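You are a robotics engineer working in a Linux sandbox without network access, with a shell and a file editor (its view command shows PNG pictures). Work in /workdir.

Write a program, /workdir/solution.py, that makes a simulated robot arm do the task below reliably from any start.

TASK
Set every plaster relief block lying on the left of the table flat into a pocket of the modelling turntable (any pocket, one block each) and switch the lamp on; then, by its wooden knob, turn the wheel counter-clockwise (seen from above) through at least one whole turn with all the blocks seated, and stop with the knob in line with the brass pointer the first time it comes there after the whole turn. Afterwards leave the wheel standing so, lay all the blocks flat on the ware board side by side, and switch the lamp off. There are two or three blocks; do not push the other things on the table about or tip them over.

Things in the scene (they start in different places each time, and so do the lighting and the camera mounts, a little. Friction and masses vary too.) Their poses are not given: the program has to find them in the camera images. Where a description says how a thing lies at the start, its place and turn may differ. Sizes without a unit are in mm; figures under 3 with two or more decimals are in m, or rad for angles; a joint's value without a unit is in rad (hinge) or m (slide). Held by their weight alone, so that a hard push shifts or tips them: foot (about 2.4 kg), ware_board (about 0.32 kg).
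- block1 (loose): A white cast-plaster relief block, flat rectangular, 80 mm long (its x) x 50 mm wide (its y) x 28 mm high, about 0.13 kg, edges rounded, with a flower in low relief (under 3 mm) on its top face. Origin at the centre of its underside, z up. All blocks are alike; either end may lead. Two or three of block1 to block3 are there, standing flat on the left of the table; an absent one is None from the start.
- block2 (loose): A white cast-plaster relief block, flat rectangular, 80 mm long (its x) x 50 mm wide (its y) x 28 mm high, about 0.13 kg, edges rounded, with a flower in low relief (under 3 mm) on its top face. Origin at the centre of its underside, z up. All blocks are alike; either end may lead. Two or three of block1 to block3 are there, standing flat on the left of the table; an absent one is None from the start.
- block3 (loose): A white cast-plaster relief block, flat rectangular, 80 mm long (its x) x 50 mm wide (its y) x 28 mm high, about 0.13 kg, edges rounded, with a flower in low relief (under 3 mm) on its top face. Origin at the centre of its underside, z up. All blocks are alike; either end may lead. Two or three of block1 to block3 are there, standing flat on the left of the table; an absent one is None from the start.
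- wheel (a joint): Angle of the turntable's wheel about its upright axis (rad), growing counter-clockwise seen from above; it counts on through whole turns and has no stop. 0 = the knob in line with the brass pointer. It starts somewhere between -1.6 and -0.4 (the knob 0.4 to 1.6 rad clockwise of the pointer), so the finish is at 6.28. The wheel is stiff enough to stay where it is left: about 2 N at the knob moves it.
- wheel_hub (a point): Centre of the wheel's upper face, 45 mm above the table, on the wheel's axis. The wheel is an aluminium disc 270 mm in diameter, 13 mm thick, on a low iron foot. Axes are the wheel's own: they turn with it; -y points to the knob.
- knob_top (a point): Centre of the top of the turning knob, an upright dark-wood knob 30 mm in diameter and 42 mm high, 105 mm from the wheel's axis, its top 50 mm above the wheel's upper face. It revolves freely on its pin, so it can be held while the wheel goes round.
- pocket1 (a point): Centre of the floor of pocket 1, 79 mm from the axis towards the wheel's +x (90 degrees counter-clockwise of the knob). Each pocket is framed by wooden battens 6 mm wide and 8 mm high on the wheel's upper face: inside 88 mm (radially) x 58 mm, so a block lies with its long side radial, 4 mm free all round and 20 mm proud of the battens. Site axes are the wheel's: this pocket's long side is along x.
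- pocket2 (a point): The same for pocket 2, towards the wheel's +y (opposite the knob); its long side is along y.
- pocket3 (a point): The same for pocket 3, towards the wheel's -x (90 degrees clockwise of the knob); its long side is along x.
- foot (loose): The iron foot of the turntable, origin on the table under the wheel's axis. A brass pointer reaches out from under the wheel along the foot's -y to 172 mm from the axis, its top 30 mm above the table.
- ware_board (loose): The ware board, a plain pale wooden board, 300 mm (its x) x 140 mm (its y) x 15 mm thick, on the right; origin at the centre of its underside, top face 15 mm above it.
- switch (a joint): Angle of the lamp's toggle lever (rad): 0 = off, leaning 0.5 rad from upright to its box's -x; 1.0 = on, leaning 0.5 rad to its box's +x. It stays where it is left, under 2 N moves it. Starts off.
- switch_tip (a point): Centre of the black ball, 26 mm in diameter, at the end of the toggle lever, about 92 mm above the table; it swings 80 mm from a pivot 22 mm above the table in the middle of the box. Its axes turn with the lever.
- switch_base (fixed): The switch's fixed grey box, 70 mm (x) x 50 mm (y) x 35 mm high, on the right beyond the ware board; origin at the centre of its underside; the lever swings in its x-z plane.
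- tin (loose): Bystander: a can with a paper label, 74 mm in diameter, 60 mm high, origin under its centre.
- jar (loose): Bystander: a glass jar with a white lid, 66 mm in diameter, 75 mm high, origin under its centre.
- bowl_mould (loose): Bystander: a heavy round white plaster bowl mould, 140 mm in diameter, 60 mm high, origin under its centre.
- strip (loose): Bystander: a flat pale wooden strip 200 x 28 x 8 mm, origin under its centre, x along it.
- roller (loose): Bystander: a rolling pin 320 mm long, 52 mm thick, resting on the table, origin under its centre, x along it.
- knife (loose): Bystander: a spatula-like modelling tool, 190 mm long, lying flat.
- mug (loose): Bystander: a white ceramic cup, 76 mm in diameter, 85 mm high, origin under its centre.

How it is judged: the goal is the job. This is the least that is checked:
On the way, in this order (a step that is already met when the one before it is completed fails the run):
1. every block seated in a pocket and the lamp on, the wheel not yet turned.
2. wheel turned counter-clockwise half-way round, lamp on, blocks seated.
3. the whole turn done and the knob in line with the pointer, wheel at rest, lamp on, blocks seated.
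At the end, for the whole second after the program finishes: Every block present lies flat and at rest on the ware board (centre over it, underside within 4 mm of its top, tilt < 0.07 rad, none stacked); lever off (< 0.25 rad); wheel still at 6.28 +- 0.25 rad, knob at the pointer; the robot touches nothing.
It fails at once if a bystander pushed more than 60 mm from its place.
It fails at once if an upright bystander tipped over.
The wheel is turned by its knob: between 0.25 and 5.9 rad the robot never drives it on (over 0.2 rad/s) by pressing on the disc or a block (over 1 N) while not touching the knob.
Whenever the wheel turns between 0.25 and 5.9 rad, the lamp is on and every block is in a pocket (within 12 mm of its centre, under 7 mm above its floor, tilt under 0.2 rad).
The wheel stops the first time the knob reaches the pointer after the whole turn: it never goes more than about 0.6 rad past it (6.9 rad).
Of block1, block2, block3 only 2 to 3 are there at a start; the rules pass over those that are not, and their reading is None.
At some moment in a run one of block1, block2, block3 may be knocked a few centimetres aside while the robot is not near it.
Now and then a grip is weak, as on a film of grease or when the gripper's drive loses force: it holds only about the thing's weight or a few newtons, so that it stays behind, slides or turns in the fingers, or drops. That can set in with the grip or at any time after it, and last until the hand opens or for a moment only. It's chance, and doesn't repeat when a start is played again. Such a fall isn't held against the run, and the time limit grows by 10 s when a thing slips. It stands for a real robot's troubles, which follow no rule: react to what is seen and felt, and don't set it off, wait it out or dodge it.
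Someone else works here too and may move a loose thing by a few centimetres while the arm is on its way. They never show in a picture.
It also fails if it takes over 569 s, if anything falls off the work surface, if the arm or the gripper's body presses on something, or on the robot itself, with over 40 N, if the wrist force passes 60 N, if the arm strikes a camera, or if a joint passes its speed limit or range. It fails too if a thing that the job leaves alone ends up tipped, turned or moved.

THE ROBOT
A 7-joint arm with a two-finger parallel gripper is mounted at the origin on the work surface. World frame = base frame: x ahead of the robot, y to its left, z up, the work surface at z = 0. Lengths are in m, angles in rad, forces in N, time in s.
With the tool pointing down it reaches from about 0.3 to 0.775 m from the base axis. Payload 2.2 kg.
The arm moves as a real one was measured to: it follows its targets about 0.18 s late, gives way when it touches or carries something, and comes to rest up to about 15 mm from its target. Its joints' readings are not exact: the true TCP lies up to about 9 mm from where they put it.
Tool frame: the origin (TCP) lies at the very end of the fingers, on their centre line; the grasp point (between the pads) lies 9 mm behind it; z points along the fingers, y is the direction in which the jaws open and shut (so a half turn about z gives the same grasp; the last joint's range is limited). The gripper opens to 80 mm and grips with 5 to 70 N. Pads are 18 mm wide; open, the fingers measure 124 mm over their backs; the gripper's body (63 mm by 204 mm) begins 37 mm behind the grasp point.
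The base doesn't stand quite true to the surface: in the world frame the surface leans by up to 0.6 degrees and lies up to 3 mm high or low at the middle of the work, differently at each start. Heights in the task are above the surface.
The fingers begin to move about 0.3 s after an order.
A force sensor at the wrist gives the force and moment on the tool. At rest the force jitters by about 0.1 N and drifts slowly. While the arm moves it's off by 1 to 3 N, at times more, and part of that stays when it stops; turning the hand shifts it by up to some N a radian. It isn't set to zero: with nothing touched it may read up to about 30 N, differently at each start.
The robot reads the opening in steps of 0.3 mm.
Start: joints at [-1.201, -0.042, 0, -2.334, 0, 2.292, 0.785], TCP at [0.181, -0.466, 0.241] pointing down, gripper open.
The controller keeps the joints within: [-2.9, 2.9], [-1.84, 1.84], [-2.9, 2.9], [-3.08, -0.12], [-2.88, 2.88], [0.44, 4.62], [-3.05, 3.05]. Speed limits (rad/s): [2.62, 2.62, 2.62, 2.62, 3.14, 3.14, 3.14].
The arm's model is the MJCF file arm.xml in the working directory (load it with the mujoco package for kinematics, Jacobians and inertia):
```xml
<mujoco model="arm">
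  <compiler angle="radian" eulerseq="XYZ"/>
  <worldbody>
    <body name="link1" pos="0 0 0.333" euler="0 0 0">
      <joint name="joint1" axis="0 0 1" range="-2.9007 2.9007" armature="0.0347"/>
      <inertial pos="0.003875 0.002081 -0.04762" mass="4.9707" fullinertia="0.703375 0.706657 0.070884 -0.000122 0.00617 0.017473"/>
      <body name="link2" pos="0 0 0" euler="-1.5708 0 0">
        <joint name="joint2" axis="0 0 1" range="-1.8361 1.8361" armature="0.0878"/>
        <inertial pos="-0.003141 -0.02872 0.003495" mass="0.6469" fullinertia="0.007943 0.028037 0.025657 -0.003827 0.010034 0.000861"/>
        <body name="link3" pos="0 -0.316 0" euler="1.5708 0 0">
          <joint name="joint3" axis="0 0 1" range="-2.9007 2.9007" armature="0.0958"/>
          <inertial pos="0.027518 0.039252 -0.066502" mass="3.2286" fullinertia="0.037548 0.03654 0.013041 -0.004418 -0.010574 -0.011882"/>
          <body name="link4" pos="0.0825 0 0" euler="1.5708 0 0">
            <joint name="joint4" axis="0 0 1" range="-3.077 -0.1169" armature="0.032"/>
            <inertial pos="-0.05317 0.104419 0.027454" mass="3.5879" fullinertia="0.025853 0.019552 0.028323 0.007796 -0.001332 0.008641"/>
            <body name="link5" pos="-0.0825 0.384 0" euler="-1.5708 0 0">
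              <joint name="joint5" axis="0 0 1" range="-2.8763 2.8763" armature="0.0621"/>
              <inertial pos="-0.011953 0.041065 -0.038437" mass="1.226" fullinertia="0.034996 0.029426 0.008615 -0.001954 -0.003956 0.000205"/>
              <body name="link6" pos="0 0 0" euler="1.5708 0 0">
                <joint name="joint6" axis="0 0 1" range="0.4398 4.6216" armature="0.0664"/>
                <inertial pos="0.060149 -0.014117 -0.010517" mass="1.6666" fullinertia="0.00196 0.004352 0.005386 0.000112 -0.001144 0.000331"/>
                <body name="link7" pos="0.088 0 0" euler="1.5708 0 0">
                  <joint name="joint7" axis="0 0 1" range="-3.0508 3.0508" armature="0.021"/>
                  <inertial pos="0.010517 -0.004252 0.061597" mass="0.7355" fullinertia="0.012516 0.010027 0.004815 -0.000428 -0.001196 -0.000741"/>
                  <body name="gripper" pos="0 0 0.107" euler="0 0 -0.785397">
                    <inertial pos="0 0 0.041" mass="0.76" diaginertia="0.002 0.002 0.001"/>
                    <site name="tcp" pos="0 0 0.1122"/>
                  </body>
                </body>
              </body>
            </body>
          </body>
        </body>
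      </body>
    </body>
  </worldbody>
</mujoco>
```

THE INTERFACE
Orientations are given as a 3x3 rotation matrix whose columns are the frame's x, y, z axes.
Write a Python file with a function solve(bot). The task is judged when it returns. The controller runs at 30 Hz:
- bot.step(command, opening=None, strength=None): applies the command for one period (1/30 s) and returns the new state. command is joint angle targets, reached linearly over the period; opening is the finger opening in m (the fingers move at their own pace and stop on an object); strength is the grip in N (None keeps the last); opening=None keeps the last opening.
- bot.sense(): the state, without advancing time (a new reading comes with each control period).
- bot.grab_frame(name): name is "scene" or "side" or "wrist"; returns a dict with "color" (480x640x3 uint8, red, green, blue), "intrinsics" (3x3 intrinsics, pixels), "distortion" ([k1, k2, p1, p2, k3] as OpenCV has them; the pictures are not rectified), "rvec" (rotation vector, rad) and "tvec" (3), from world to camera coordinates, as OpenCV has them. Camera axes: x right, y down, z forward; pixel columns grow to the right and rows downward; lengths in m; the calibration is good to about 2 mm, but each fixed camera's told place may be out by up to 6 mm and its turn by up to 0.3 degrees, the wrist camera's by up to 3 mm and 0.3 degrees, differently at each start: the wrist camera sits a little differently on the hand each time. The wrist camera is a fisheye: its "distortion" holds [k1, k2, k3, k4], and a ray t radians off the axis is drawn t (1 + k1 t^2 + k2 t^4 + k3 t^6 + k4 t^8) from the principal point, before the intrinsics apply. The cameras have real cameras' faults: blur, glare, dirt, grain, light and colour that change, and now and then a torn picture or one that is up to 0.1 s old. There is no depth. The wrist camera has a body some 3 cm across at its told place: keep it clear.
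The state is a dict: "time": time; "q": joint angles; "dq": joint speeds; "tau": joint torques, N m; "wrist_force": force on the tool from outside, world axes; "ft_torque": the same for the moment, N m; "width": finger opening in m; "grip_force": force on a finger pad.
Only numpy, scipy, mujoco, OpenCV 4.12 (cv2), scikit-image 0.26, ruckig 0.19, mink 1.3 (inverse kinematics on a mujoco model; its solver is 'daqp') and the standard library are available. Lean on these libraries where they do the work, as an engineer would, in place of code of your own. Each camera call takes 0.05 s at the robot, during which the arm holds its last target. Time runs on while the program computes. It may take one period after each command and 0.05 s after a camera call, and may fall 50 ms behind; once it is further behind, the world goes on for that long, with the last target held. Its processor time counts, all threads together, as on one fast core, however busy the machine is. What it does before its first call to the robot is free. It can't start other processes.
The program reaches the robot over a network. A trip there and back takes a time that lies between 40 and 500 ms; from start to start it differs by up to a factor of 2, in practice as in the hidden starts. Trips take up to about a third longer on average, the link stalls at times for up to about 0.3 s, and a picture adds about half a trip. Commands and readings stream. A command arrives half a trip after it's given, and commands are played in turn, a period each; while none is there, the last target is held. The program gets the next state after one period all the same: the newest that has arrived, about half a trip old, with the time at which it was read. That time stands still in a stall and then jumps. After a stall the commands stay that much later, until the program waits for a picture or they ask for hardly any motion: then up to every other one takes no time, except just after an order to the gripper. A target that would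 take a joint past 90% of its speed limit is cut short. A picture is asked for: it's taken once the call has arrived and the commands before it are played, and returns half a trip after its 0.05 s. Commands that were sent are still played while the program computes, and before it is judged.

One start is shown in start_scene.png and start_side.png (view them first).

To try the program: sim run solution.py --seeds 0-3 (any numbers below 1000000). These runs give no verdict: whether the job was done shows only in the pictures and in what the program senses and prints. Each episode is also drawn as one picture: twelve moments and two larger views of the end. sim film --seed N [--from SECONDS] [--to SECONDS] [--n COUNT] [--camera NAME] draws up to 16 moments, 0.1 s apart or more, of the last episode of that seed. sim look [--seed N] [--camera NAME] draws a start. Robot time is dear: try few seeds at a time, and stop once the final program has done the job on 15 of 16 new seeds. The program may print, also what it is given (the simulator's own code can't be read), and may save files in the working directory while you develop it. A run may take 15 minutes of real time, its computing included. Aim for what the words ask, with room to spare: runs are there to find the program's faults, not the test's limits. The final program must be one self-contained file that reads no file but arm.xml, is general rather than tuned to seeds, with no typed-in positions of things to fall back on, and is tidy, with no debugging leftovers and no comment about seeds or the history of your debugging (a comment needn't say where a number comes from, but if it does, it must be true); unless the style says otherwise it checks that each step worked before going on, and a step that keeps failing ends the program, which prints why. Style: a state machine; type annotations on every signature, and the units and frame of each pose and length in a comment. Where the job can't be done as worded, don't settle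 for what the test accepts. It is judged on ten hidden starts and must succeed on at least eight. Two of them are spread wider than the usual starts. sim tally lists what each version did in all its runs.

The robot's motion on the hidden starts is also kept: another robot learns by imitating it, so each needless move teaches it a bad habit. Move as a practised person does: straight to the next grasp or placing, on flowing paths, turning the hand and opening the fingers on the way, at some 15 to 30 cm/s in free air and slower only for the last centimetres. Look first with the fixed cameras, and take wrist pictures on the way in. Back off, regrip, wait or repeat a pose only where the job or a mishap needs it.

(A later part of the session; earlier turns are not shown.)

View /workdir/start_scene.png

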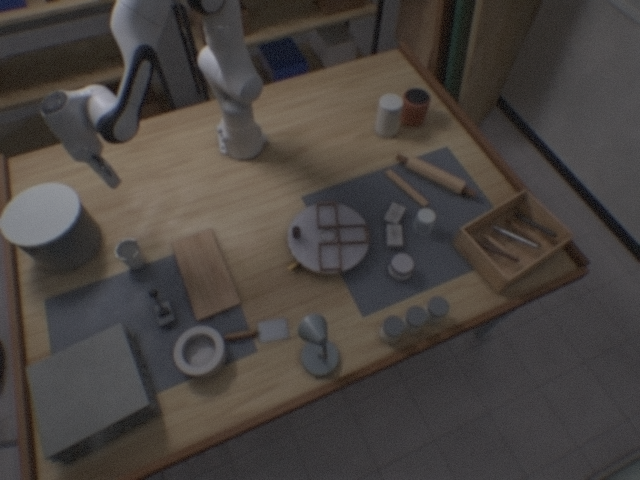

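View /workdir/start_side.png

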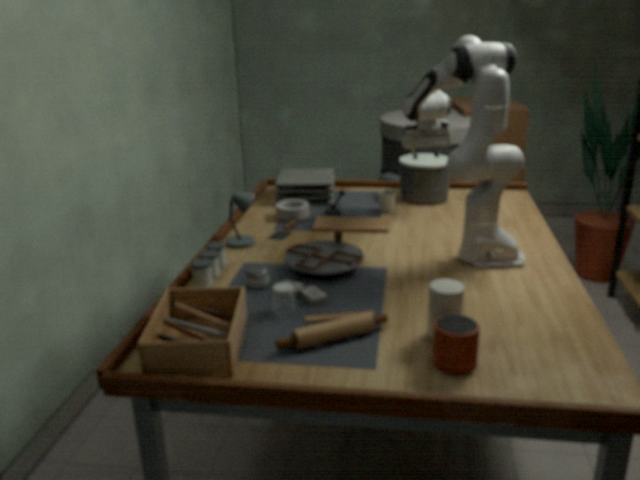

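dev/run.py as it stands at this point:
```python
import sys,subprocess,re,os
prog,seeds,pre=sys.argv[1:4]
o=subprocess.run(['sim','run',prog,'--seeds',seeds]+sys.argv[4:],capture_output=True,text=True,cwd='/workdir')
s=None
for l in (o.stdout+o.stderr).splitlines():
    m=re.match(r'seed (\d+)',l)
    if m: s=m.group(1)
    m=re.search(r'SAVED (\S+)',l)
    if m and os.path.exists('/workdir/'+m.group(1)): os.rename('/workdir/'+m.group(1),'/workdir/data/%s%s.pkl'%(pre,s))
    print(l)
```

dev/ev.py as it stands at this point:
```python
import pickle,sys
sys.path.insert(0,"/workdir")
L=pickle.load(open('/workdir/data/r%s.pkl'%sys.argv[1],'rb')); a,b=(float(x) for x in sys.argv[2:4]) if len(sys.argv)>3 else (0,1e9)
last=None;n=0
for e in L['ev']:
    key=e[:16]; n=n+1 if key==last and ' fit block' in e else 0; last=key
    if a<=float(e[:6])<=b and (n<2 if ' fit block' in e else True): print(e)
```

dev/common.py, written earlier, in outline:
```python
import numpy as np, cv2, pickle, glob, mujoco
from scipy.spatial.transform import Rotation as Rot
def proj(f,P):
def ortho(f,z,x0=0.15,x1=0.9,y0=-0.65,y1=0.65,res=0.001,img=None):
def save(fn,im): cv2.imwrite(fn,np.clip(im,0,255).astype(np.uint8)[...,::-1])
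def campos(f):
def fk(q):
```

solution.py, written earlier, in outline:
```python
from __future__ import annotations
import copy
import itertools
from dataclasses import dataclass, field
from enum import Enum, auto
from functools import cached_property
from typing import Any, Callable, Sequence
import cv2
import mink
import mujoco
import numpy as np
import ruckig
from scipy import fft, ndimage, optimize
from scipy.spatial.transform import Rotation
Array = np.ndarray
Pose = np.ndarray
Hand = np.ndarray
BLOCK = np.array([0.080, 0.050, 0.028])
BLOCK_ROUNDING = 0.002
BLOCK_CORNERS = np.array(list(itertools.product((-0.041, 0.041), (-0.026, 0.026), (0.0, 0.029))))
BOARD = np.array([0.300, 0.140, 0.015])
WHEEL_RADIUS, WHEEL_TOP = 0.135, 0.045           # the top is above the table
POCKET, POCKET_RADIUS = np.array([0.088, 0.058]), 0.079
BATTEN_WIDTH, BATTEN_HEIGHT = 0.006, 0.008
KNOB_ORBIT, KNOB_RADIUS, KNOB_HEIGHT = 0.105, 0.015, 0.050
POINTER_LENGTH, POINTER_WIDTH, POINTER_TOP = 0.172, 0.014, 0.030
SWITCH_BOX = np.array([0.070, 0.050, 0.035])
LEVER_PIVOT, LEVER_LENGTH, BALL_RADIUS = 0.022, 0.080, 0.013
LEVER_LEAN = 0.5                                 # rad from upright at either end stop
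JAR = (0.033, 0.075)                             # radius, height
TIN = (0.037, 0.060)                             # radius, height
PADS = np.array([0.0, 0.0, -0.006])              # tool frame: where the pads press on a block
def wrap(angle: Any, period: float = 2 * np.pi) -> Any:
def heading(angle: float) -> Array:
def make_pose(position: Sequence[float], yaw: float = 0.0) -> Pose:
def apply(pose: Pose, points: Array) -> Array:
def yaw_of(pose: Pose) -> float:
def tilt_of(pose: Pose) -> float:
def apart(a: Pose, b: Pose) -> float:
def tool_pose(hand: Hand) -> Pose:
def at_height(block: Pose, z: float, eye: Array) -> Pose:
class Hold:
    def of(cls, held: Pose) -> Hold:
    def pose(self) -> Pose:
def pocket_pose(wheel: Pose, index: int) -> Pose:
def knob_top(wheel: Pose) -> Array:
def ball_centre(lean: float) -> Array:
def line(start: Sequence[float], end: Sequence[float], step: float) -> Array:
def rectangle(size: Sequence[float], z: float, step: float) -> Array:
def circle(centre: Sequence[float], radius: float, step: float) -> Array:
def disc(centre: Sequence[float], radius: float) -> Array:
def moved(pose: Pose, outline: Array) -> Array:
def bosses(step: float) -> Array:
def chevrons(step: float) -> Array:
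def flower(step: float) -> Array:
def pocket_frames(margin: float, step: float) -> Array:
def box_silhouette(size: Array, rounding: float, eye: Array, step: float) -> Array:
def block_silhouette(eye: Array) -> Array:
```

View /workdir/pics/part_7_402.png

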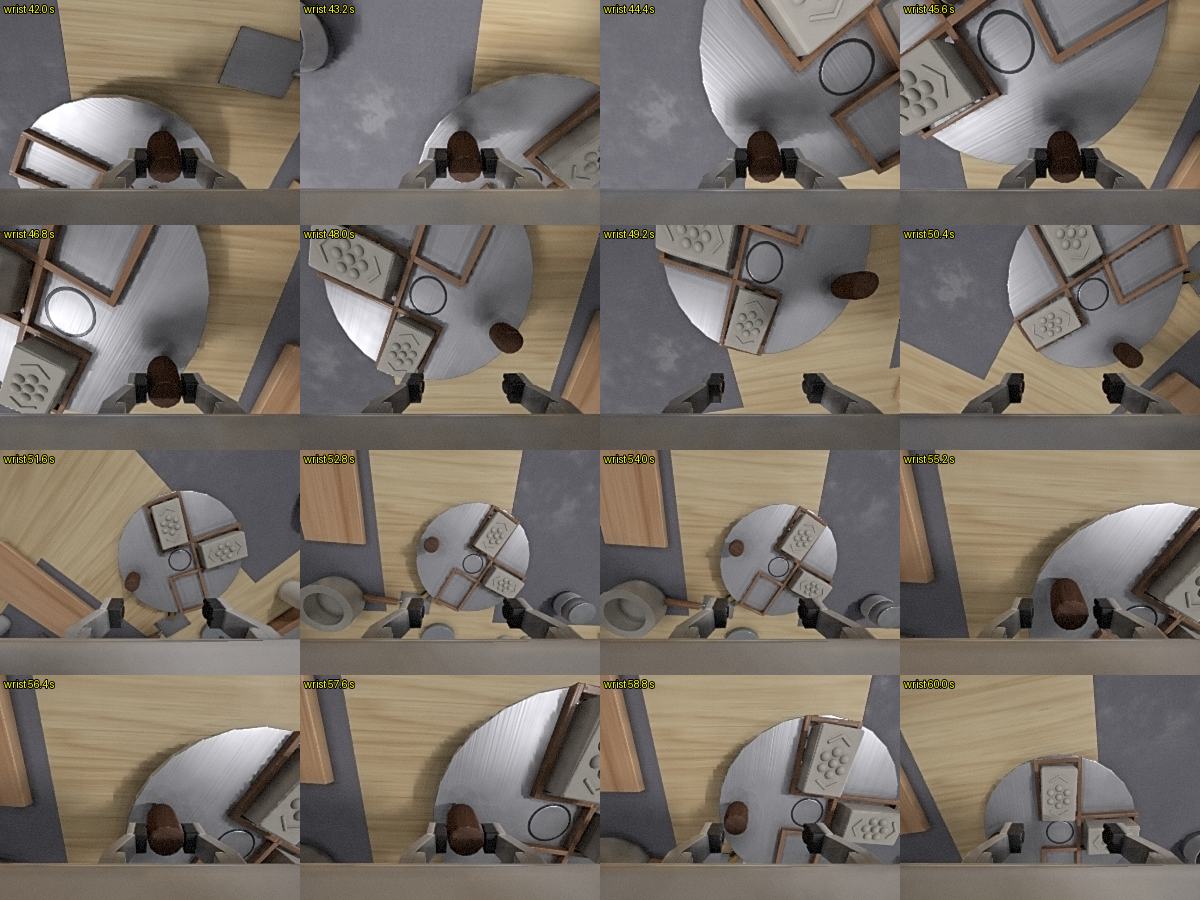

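```bash
cd /workdir; sim film --seed 402 --from 35.2 --to 53.2 --n 2 --camera wrist; sim film --seed 402 --from 0 --to 88 --n 2 --camera scene;  python - <<'EOF'
import cv2,numpy as np,glob,os
a=[cv2.imread(f) for f in sorted(glob.glob('/workdir/pics/part_*_402.png'),key=os.path.getmtime)[-2:]]
s=np.hstack([cv2.resize(a[1][160:310,x+190:x+390],(600,450),interpolation=cv2.INTER_CUBIC) for x in (0,600)])
cv2.imwrite('/workdir/pics/a.png',cv2.resize(np.vstack([a[0],s]),None,fx=1.5,fy=1.5,interpolation=cv2.INTER_CUBIC))
EOF
```

View /workdir/pics/a.png

```text
picture: /workdir/pics/part_8_402.png
picture: /workdir/pics/part_9_402.png
```

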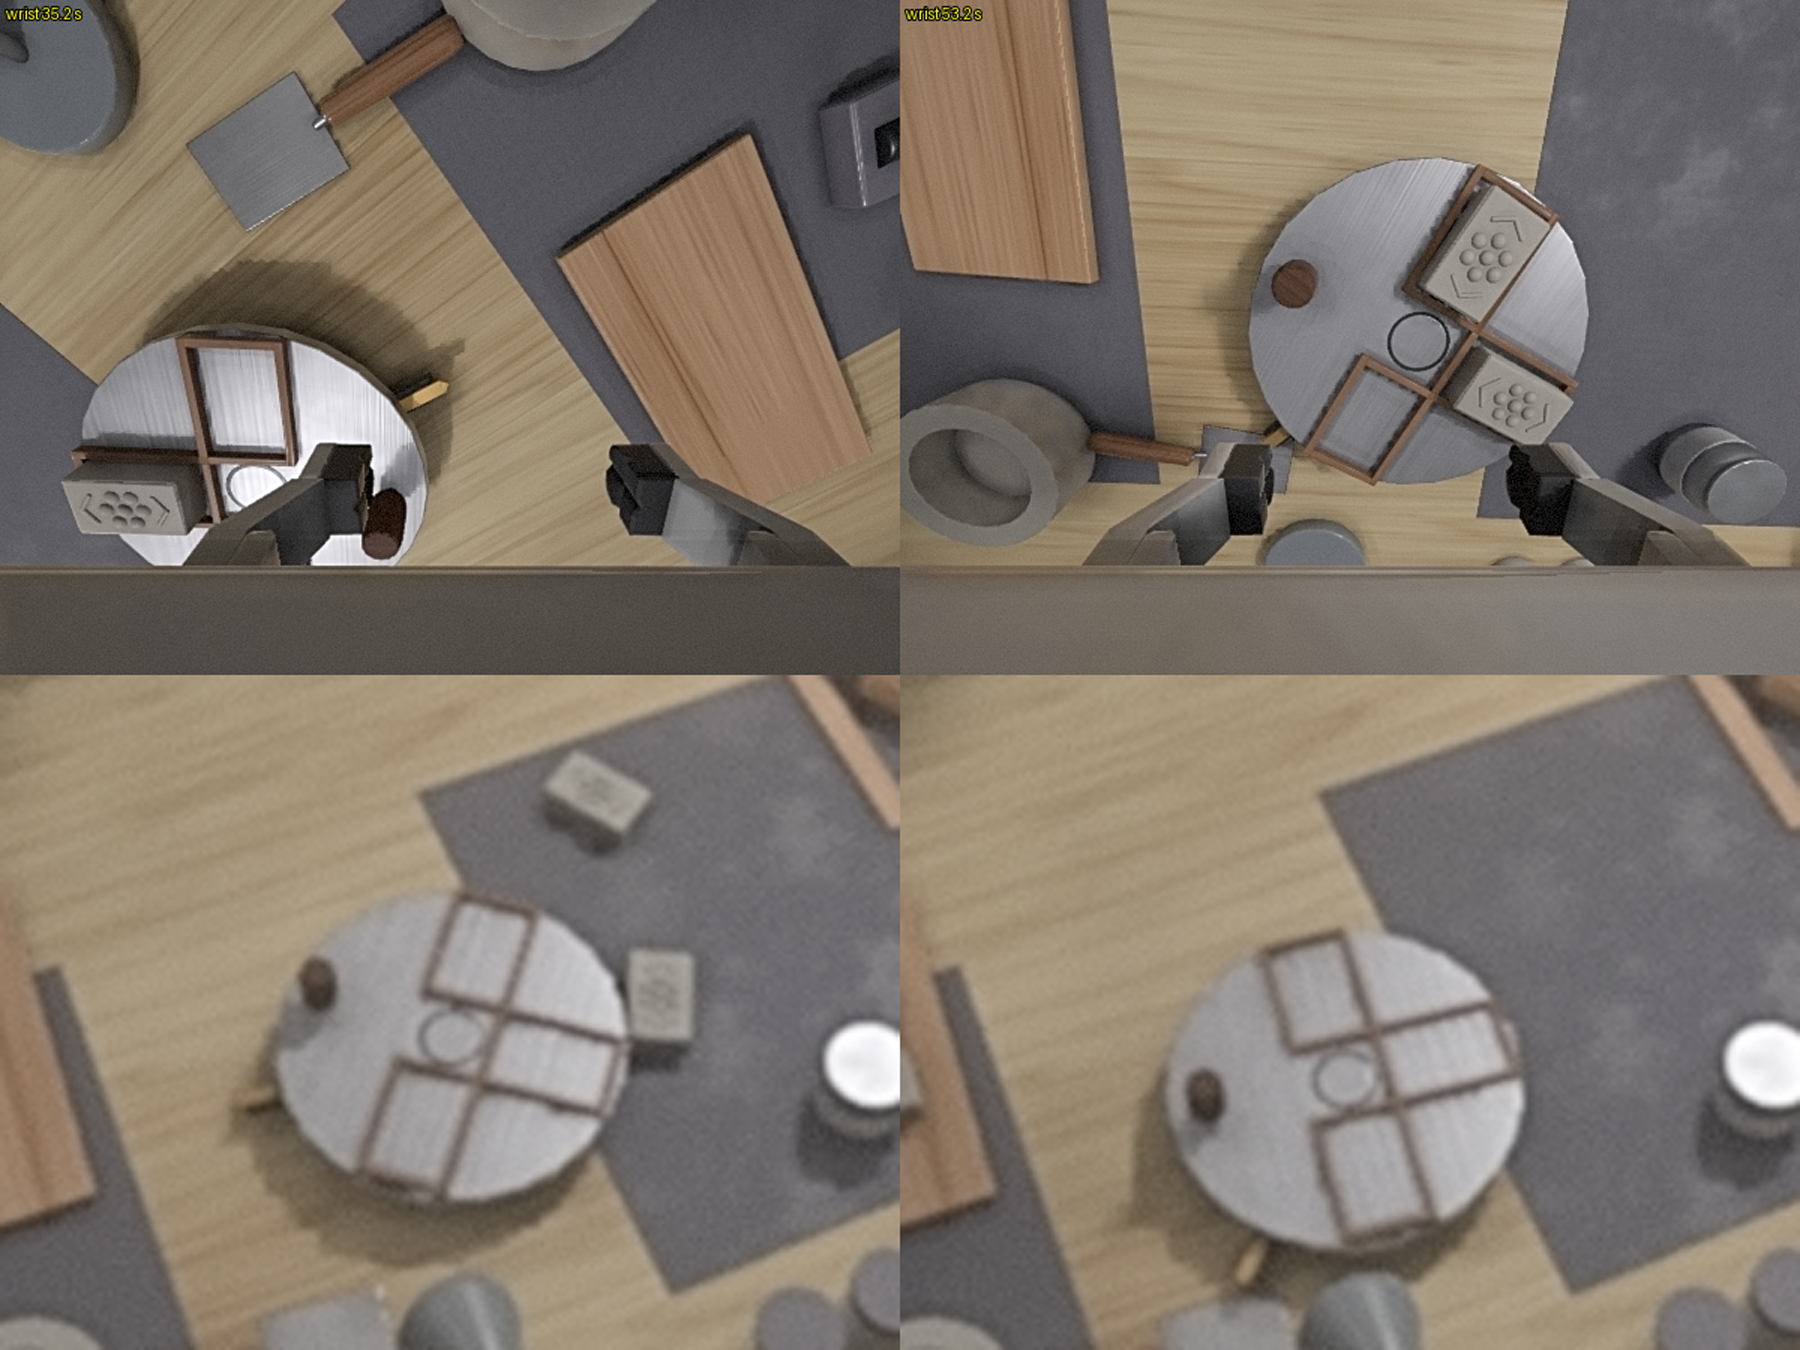

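```bash
cd /workdir; sim film --seed 402 --from 36 --to 49.2 --n 12 --camera scene; sim film --seed 402 --from 36 --to 43.5 --n 16 --camera wrist; cat > dev/zoom.py <<'EOF'
import cv2,numpy as np,sys,glob,os,subprocess
rows=[]
for s in sys.argv[1:]:
    o=subprocess.run('sim film --seed %s --from 0 --to 500 --n 2 --camera scene'%s,shell=True,capture_output=True,text=True,cwd='/workdir').stdout
    i=cv2.imread(o.split()[-1]); r=np.hstack([cv2.resize(i[150:300,x+200:x+380],(450,375),interpolation=cv2.INTER_CUBIC) for x in (0,600)]); cv2.putText(r,s,(5,30),0,1,(0,0,255),2); rows.append(r)
while len(rows)%2: rows.append(rows[0]*0)
cv2.imwrite('/workdir/pics/z.png',np.vstack([np.hstack(rows[k:k+2]) for k in range(0,len(rows),2)]))
EOF
python dev/zoom.py 300 301 302 303 304 305 306 307; cp pics/z.png pics/z1.png; python dev/zoom.py 308 309 310 311 400 401 403 203
```

```text
picture: /workdir/pics/part_10_402.png
picture: /workdir/pics/part_11_402.png
```

View /workdir/pics/part_10_402.png

View /workdir/pics/part_11_402.png

View /workdir/pics/z1.png

View /workdir/pics/z.png

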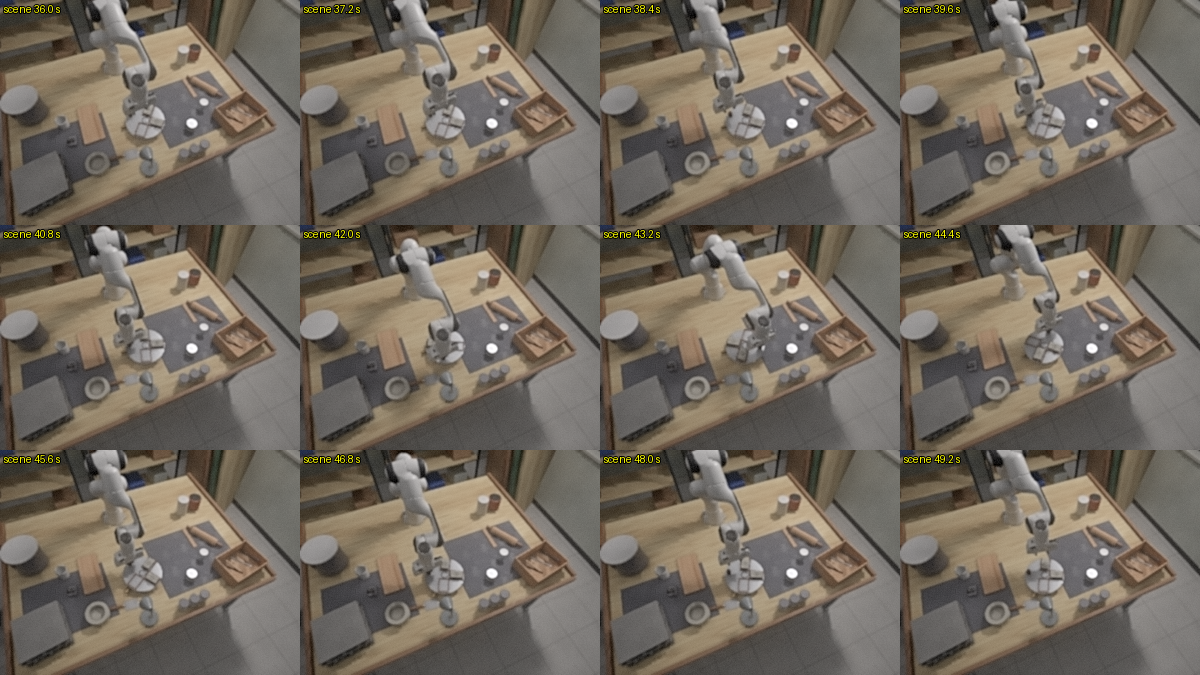

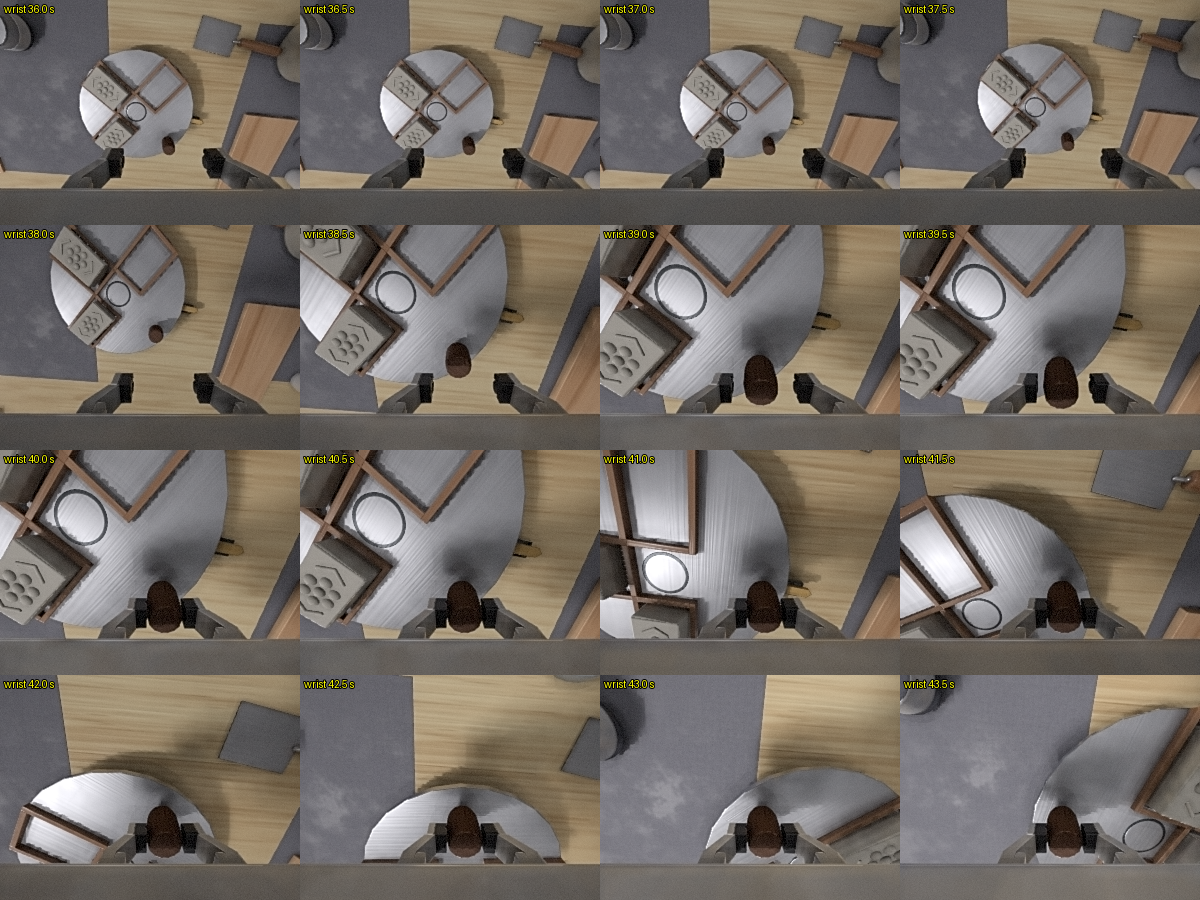

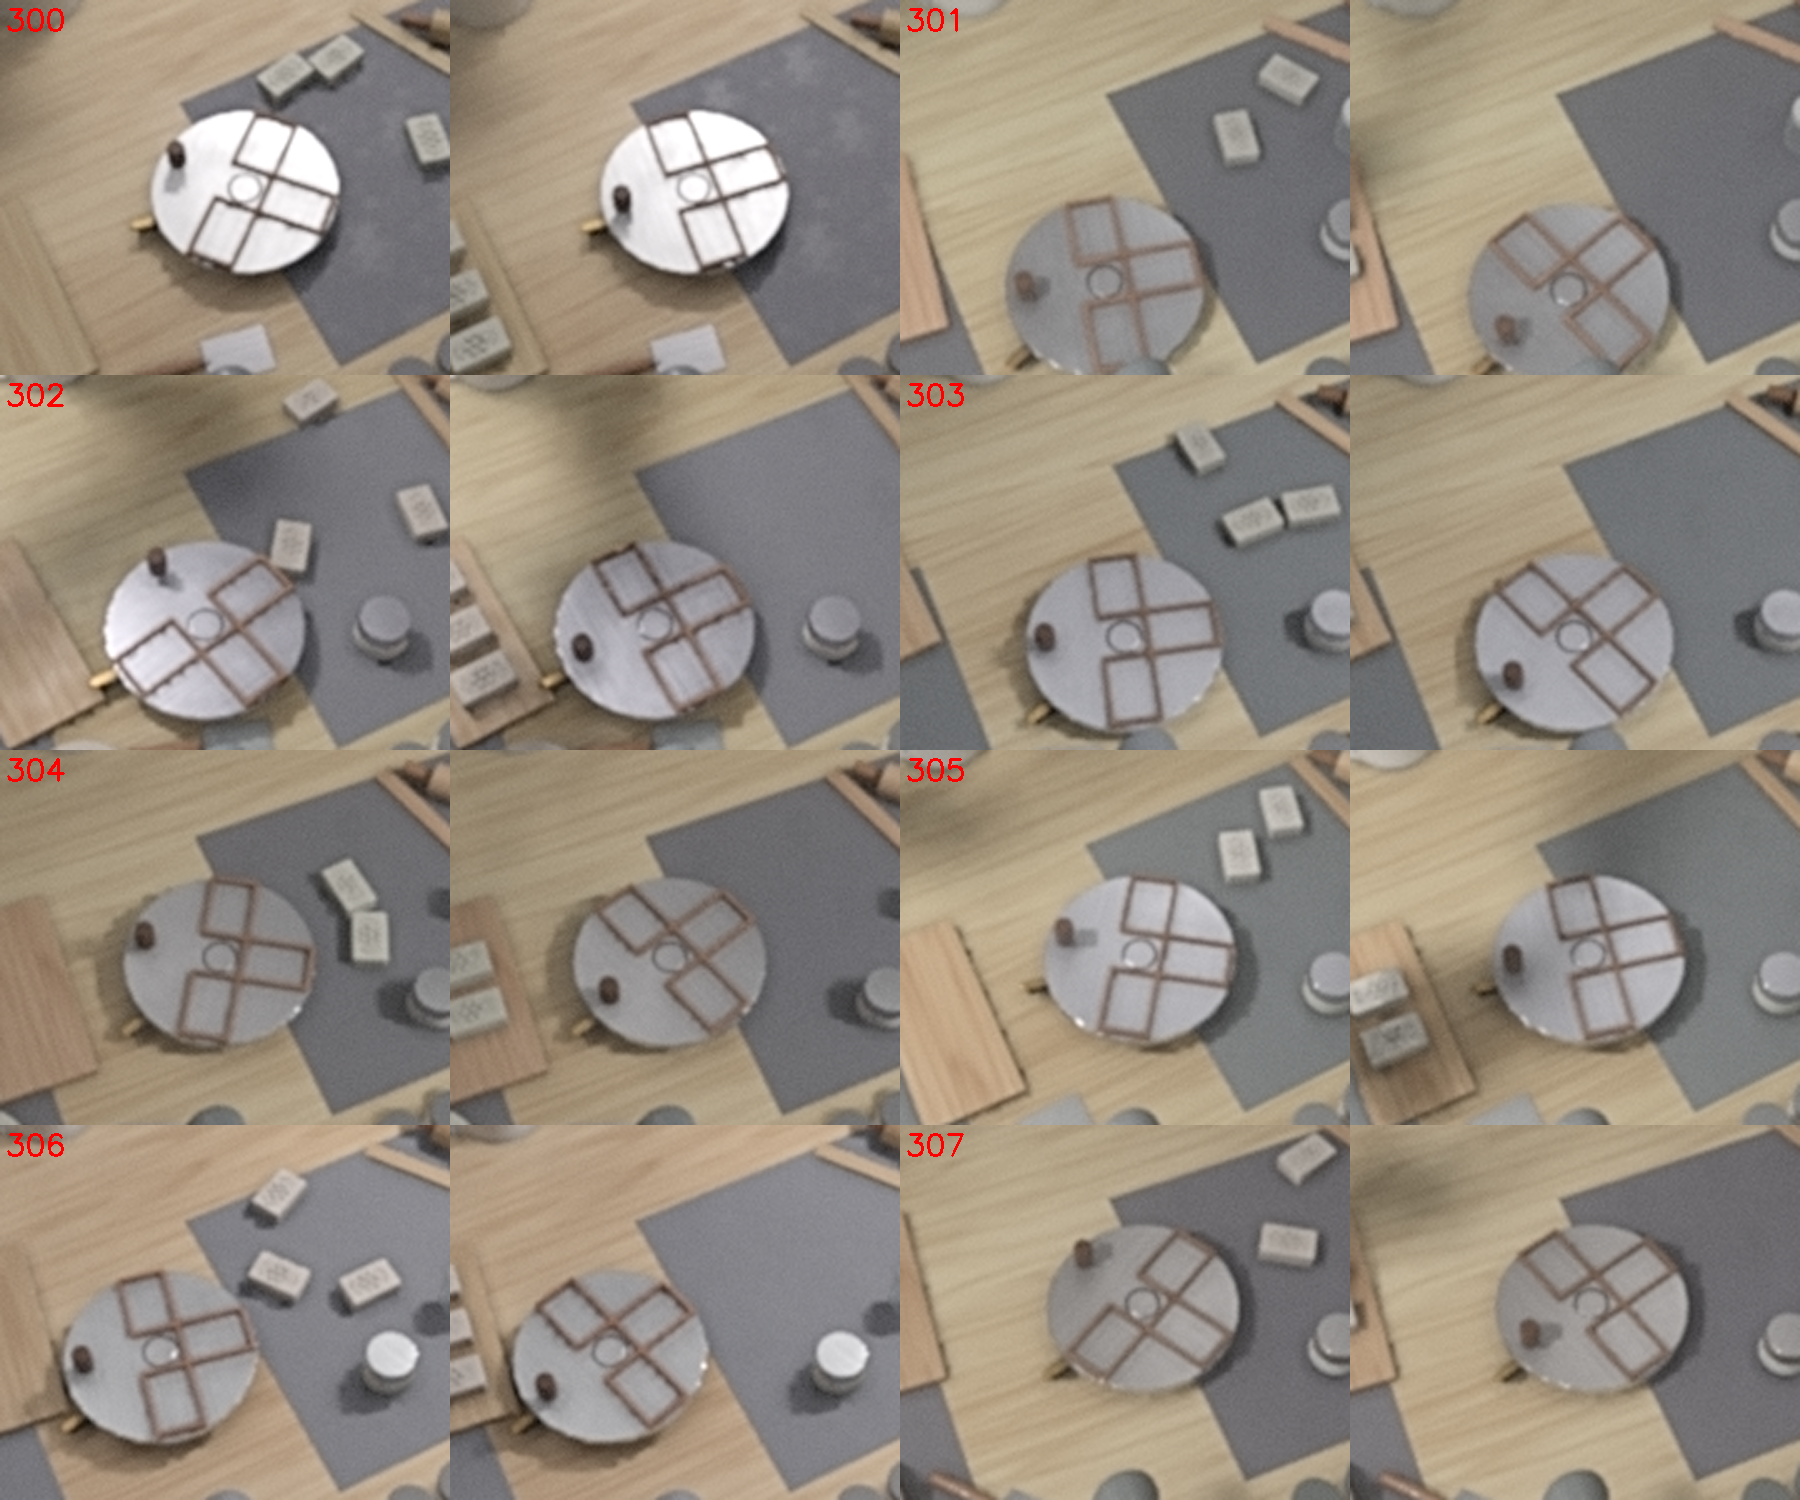

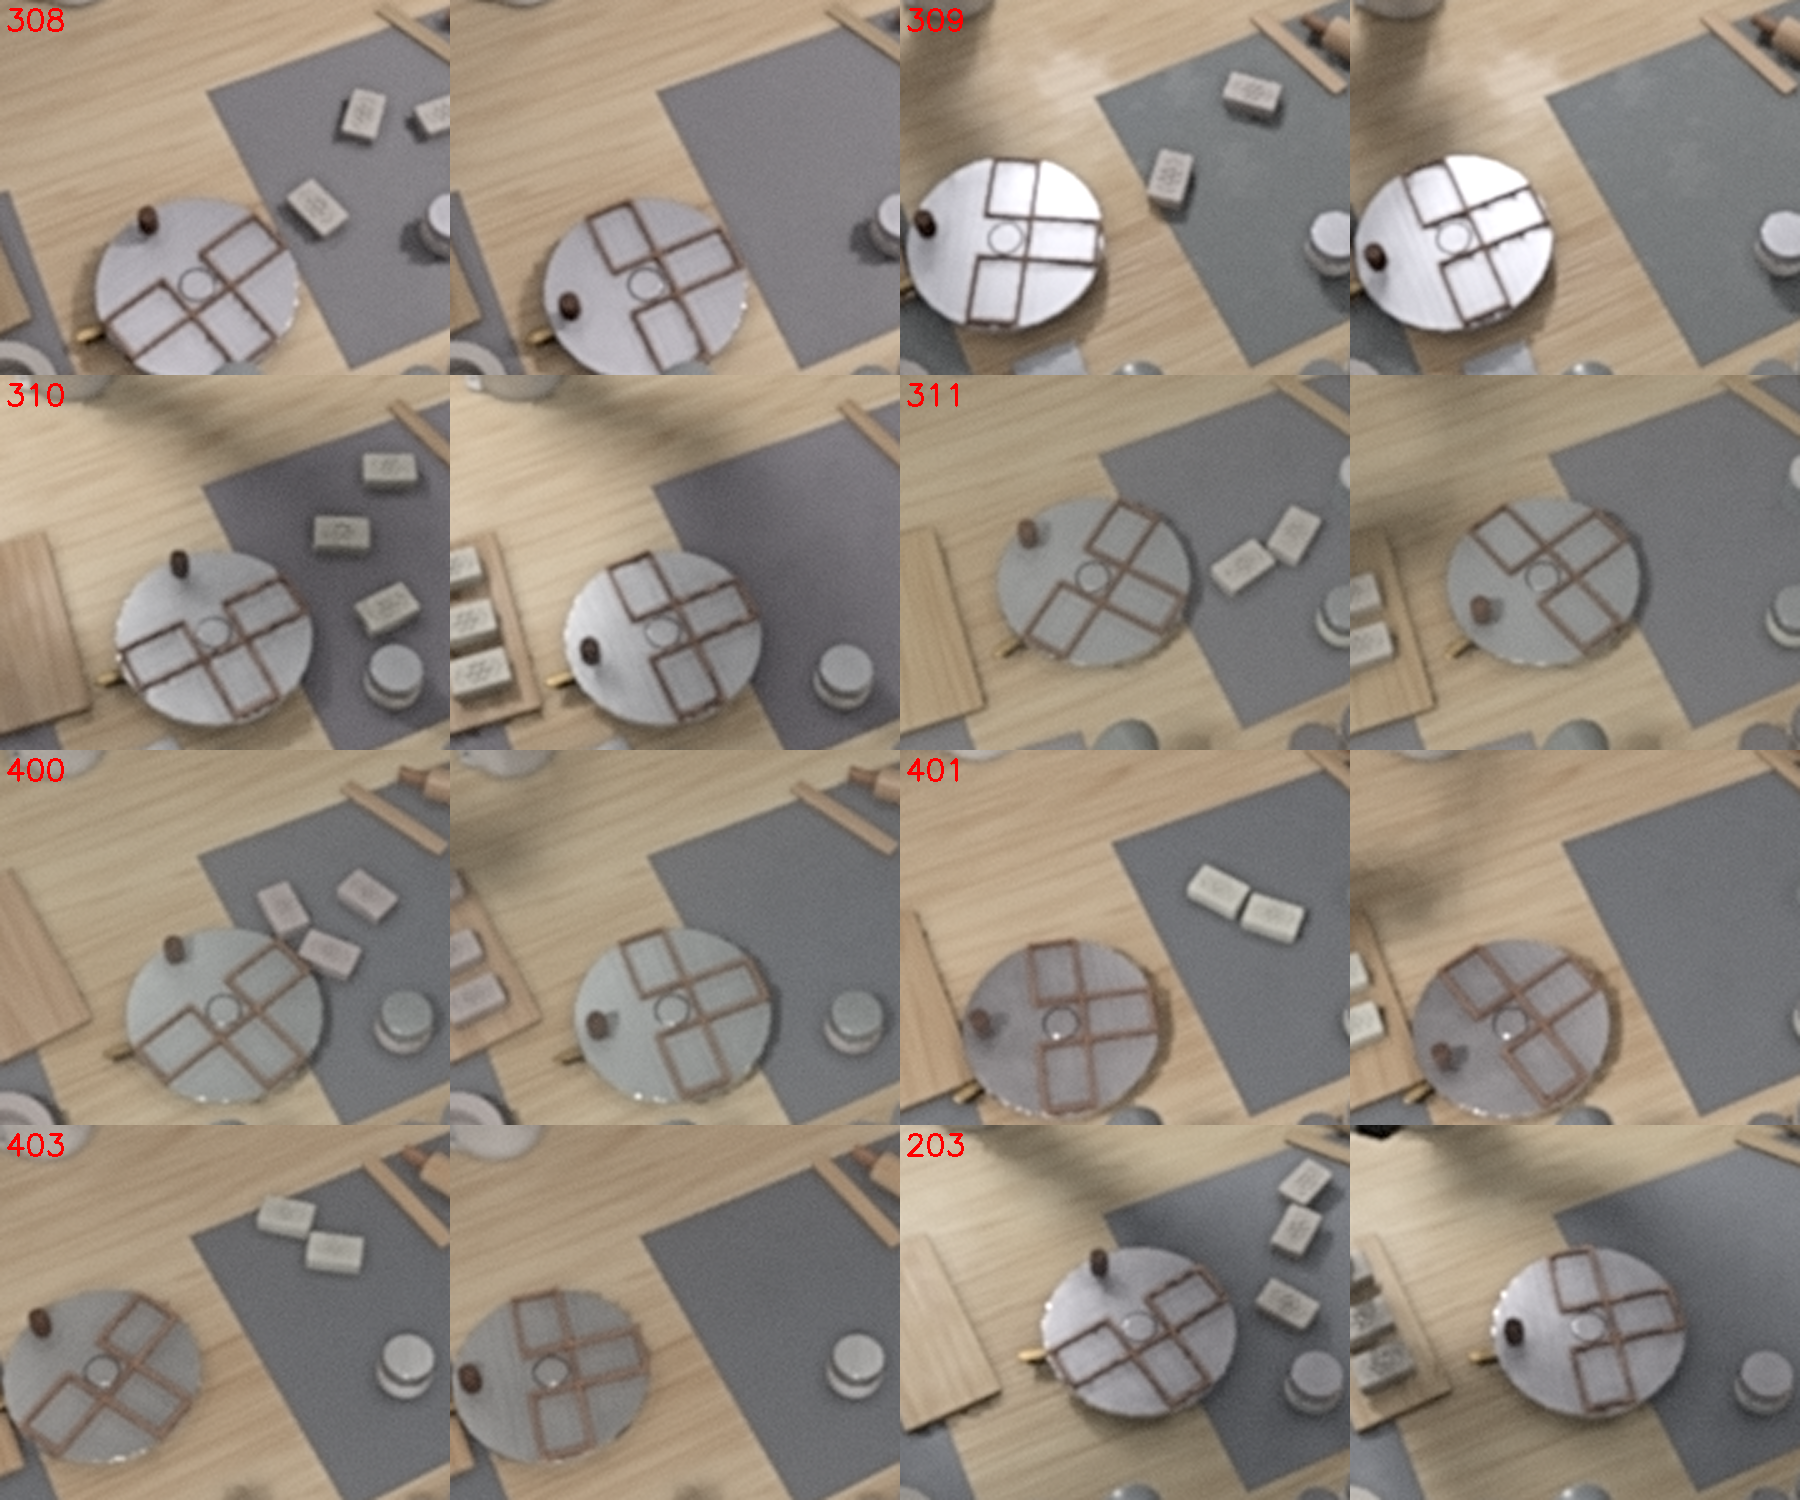

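```bash
cd /workdir/dev; python run.py dev/rec.py 402 r | grep -v 'drawn\|SAVED'; python ev.py 402 33 62 | grep -v "fit block"| cut -c1-130; cat > turnf.py <<'EOF'
from common import *
import sys; sys.path.insert(0,'/workdir'); import solution as S
from scipy.optimize import least_squares
P=[]
for s in sys.argv[1:]:
    L=pickle.load(open('/workdir/data/r%s.pkl'%s,'rb')); log=L['log']
    e=[e for e in L['ev'] if 'grip True w 0.02' in e][0]; k=int(e.split('k')[1].split('f')[0]); j=k
    while log[j][4] is None: j+=1
    cmd=np.array([l[1][:3] for l in log[k:j]]); c=least_squares(lambda c:np.linalg.norm(cmd[:,:2]-c,axis=1)-.105,cmd[:,:2].mean(0)).x
    st=[l[2] for l in log[k:j+12]]; p=np.array([fk(x['q'])[0] for x in st]); F=np.array([x['wrist_force'] for x in st])-log[k-25][2]['wrist_force']
    r=p[:,:2]-c; a=np.unwrap(np.arctan2(r[:,1],r[:,0])); u=np.c_[np.cos(a),np.sin(a)]; fr=(F[:,:2]*u).sum(1); ft=F[:,1]*u[:,0]-F[:,0]*u[:,1]; t=np.array([x['time'] for x in st])
    print(s,'tang med %.1f min %.1f  radial %.1f..%.1f  z %.1f..%.1f  dr %.1f..%.1f mm'%(np.median(ft),np.percentile(ft,2),*np.percentile(fr,[2,98]),*np.percentile(F[:,2],[2,98]),*np.percentile(1e3*(np.linalg.norm(r,axis=1)-.105),[2,98])))
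    P.append((s+' radial(r) tang(g) z(b) dr mm(y) omega(m)',t,np.c_[fr,ft,F[:,2],1e3*(np.linalg.norm(r,axis=1)-.105),np.r_[0,np.diff(a)/np.maximum(np.diff(t),.03)]]))
plot('/workdir/pics/b.png',P[:5],w=1600,h=280)
EOF
python turnf.py 402 100 102 104 105 101 103 106 107 5 7 9 14 20 26
```

View /workdir/pics/b.png

```text
seed 402: ran (90.32 s, 2.48 s of it while the program computed)
  peaks (forces smoothed over 0.04 s; joint_speed as a share of its limit): {'wrist_N': 9.53, 'joint_speed': 0.71}; upsets: ['block1 was moved 20 mm at 5.7 s']
  printed:
    49.5 s, PICK: the knob stands -0.27 rad from the pointer
    Job done after 87.1 s.
1 run
  33.4 k 756 f 8     see_lever 0.4927893578021352
  33.4 k 756 f 8 TURN
  36.9 k 832 f 9     fit batten sup 0.94 vis 0.84 [0.5801 0.0313 0.0519] yaw -0.708 tilt 0.001
  36.9 k 832 f 9     fit batten sup 0.48 vis 0.96 [ 0.6281 -0.0101  0.0514] yaw -0.708 tilt 0.000
  36.9 k 832 f 9     fit batten sup 0.62 vis 0.86 [0.5934 0.0195 0.05  ] yaw -0.711 tilt 0.000
  36.9 k 832 f 9     see_pointer (0.9256488486886814, -0.1484098692551118)
  36.9 k 832 f 9   descend [ 0.5118 -0.0484  0.0859  0.0586  0.    ]
  40.2 k 926 f 9   grip True w 0.0290 f 25.0 err [ 0.6  0.6 -0.6]
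  47.1 k1133 f 9   angle 6.275
  47.1 k1133 f 9 PICK
  49.5 k1180 f10     fit batten sup 0.82 vis 0.36 [0.6038 0.0164 0.0487] yaw -0.423 tilt 0.000
  49.5 k1180 f10     fit batten sup 0.50 vis 0.55 [0.5453 0.0427 0.0494] yaw -0.421 tilt 0.000
  49.5 k1180 f10     fit batten sup 0.43 vis 0.59 [0.5182 0.0548 0.049 ] yaw -0.420 tilt 0.000
  49.5 k1180 f10 !! 49.5 s, PICK: the knob stands -0.27 rad from the pointer
  49.5 k1180 f10 TURN
  53.2 k1266 f11     fit batten sup 0.99 vis 0.82 [0.6054 0.0141 0.0516] yaw -0.418 tilt 0.002
  53.2 k1266 f11     fit batten sup 0.38 vis 0.89 [ 0.5785 -0.0441  0.0534] yaw -0.420 tilt 0.000
  53.2 k1266 f11     fit batten sup 0.47 vis 0.77 [ 0.6643 -0.0116  0.0506] yaw 1.154 tilt 0.000
  53.2 k1266 f11     see_pointer (0.11083118238646104, -6.341595176434695)
  53.2 k1266 f11   descend [ 0.5628 -0.0818  0.0856  3.1688  0.    ]
  56.0 k1344 f11   grip True w 0.0290 f 25.0 err [-0.2  1.9 -1.7]
  57.6 k1392 f11   angle 6.277
  57.6 k1392 f11 PICK
  60.0 k1439 f12     fit batten sup 0.93 vis 0.50 [0.604  0.0162 0.0497] yaw -0.137 tilt 0.002
  60.0 k1439 f12     fit batten sup 0.40 vis 0.61 [0.5783 0.0201 0.0486] yaw -0.134 tilt 0.001
  60.0 k1439 f12     fit batten sup 0.41 vis 0.36 [0.6059 0.0342 0.0516] yaw -0.131 tilt 0.000
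  60.0 k1439 f12   descend [0.5243 0.0262 0.0647 2.9564 0.    ]
402 tang med -2.8 min -4.0  radial -2.5..4.1  z -1.4..3.2  dr -2.6..6.2 mm
100 tang med -2.5 min -4.6  radial -2.3..2.8  z -2.2..1.6  dr -4.2..5.7 mm
102 tang med -2.7 min -4.1  radial -2.5..2.6  z -1.5..1.8  dr -3.8..5.1 mm
104 tang med -2.7 min -4.2  radial -2.3..3.2  z -0.5..2.5  dr -2.8..4.7 mm
105 tang med -2.9 min -4.4  radial -2.8..4.7  z -0.7..2.4  dr -4.5..6.7 mm
101 tang med -2.4 min -4.1  radial -1.9..3.0  z -2.1..2.0  dr -3.7..5.4 mm
103 tang med -2.6 min -4.0  radial -2.3..1.8  z -1.2..2.7  dr -2.0..3.3 mm
106 tang med -2.7 min -4.3  radial -2.0..2.5  z -1.5..3.1  dr -1.5..3.5 mm
107 tang med -2.7 min -4.1  radial -2.1..3.1  z -1.7..2.2  dr -1.8..3.9 mm
5 tang med -2.6 min -4.5  radial -2.9..2.6  z -3.0..2.5  dr -1.2..2.3 mm
7 tang med -2.7 min -4.3  radial -2.8..3.3  z -1.4..2.8  dr -3.1..4.7 mm
9 tang med -2.9 min -4.0  radial -2.1..2.3  z -2.5..1.0  dr -2.7..3.8 mm
14 tang med -2.8 min -4.4  radial -2.4..2.9  z -1.9..3.0  dr -1.3..3.4 mm
20 tang med -2.7 min -4.2  radial -3.3..2.8  z -2.4..3.4  dr -1.8..3.7 mm
26 tang med -2.7 min -4.2  radial -2.4..3.9  z -2.0..1.8  dr -4.1..6.1 mm
```

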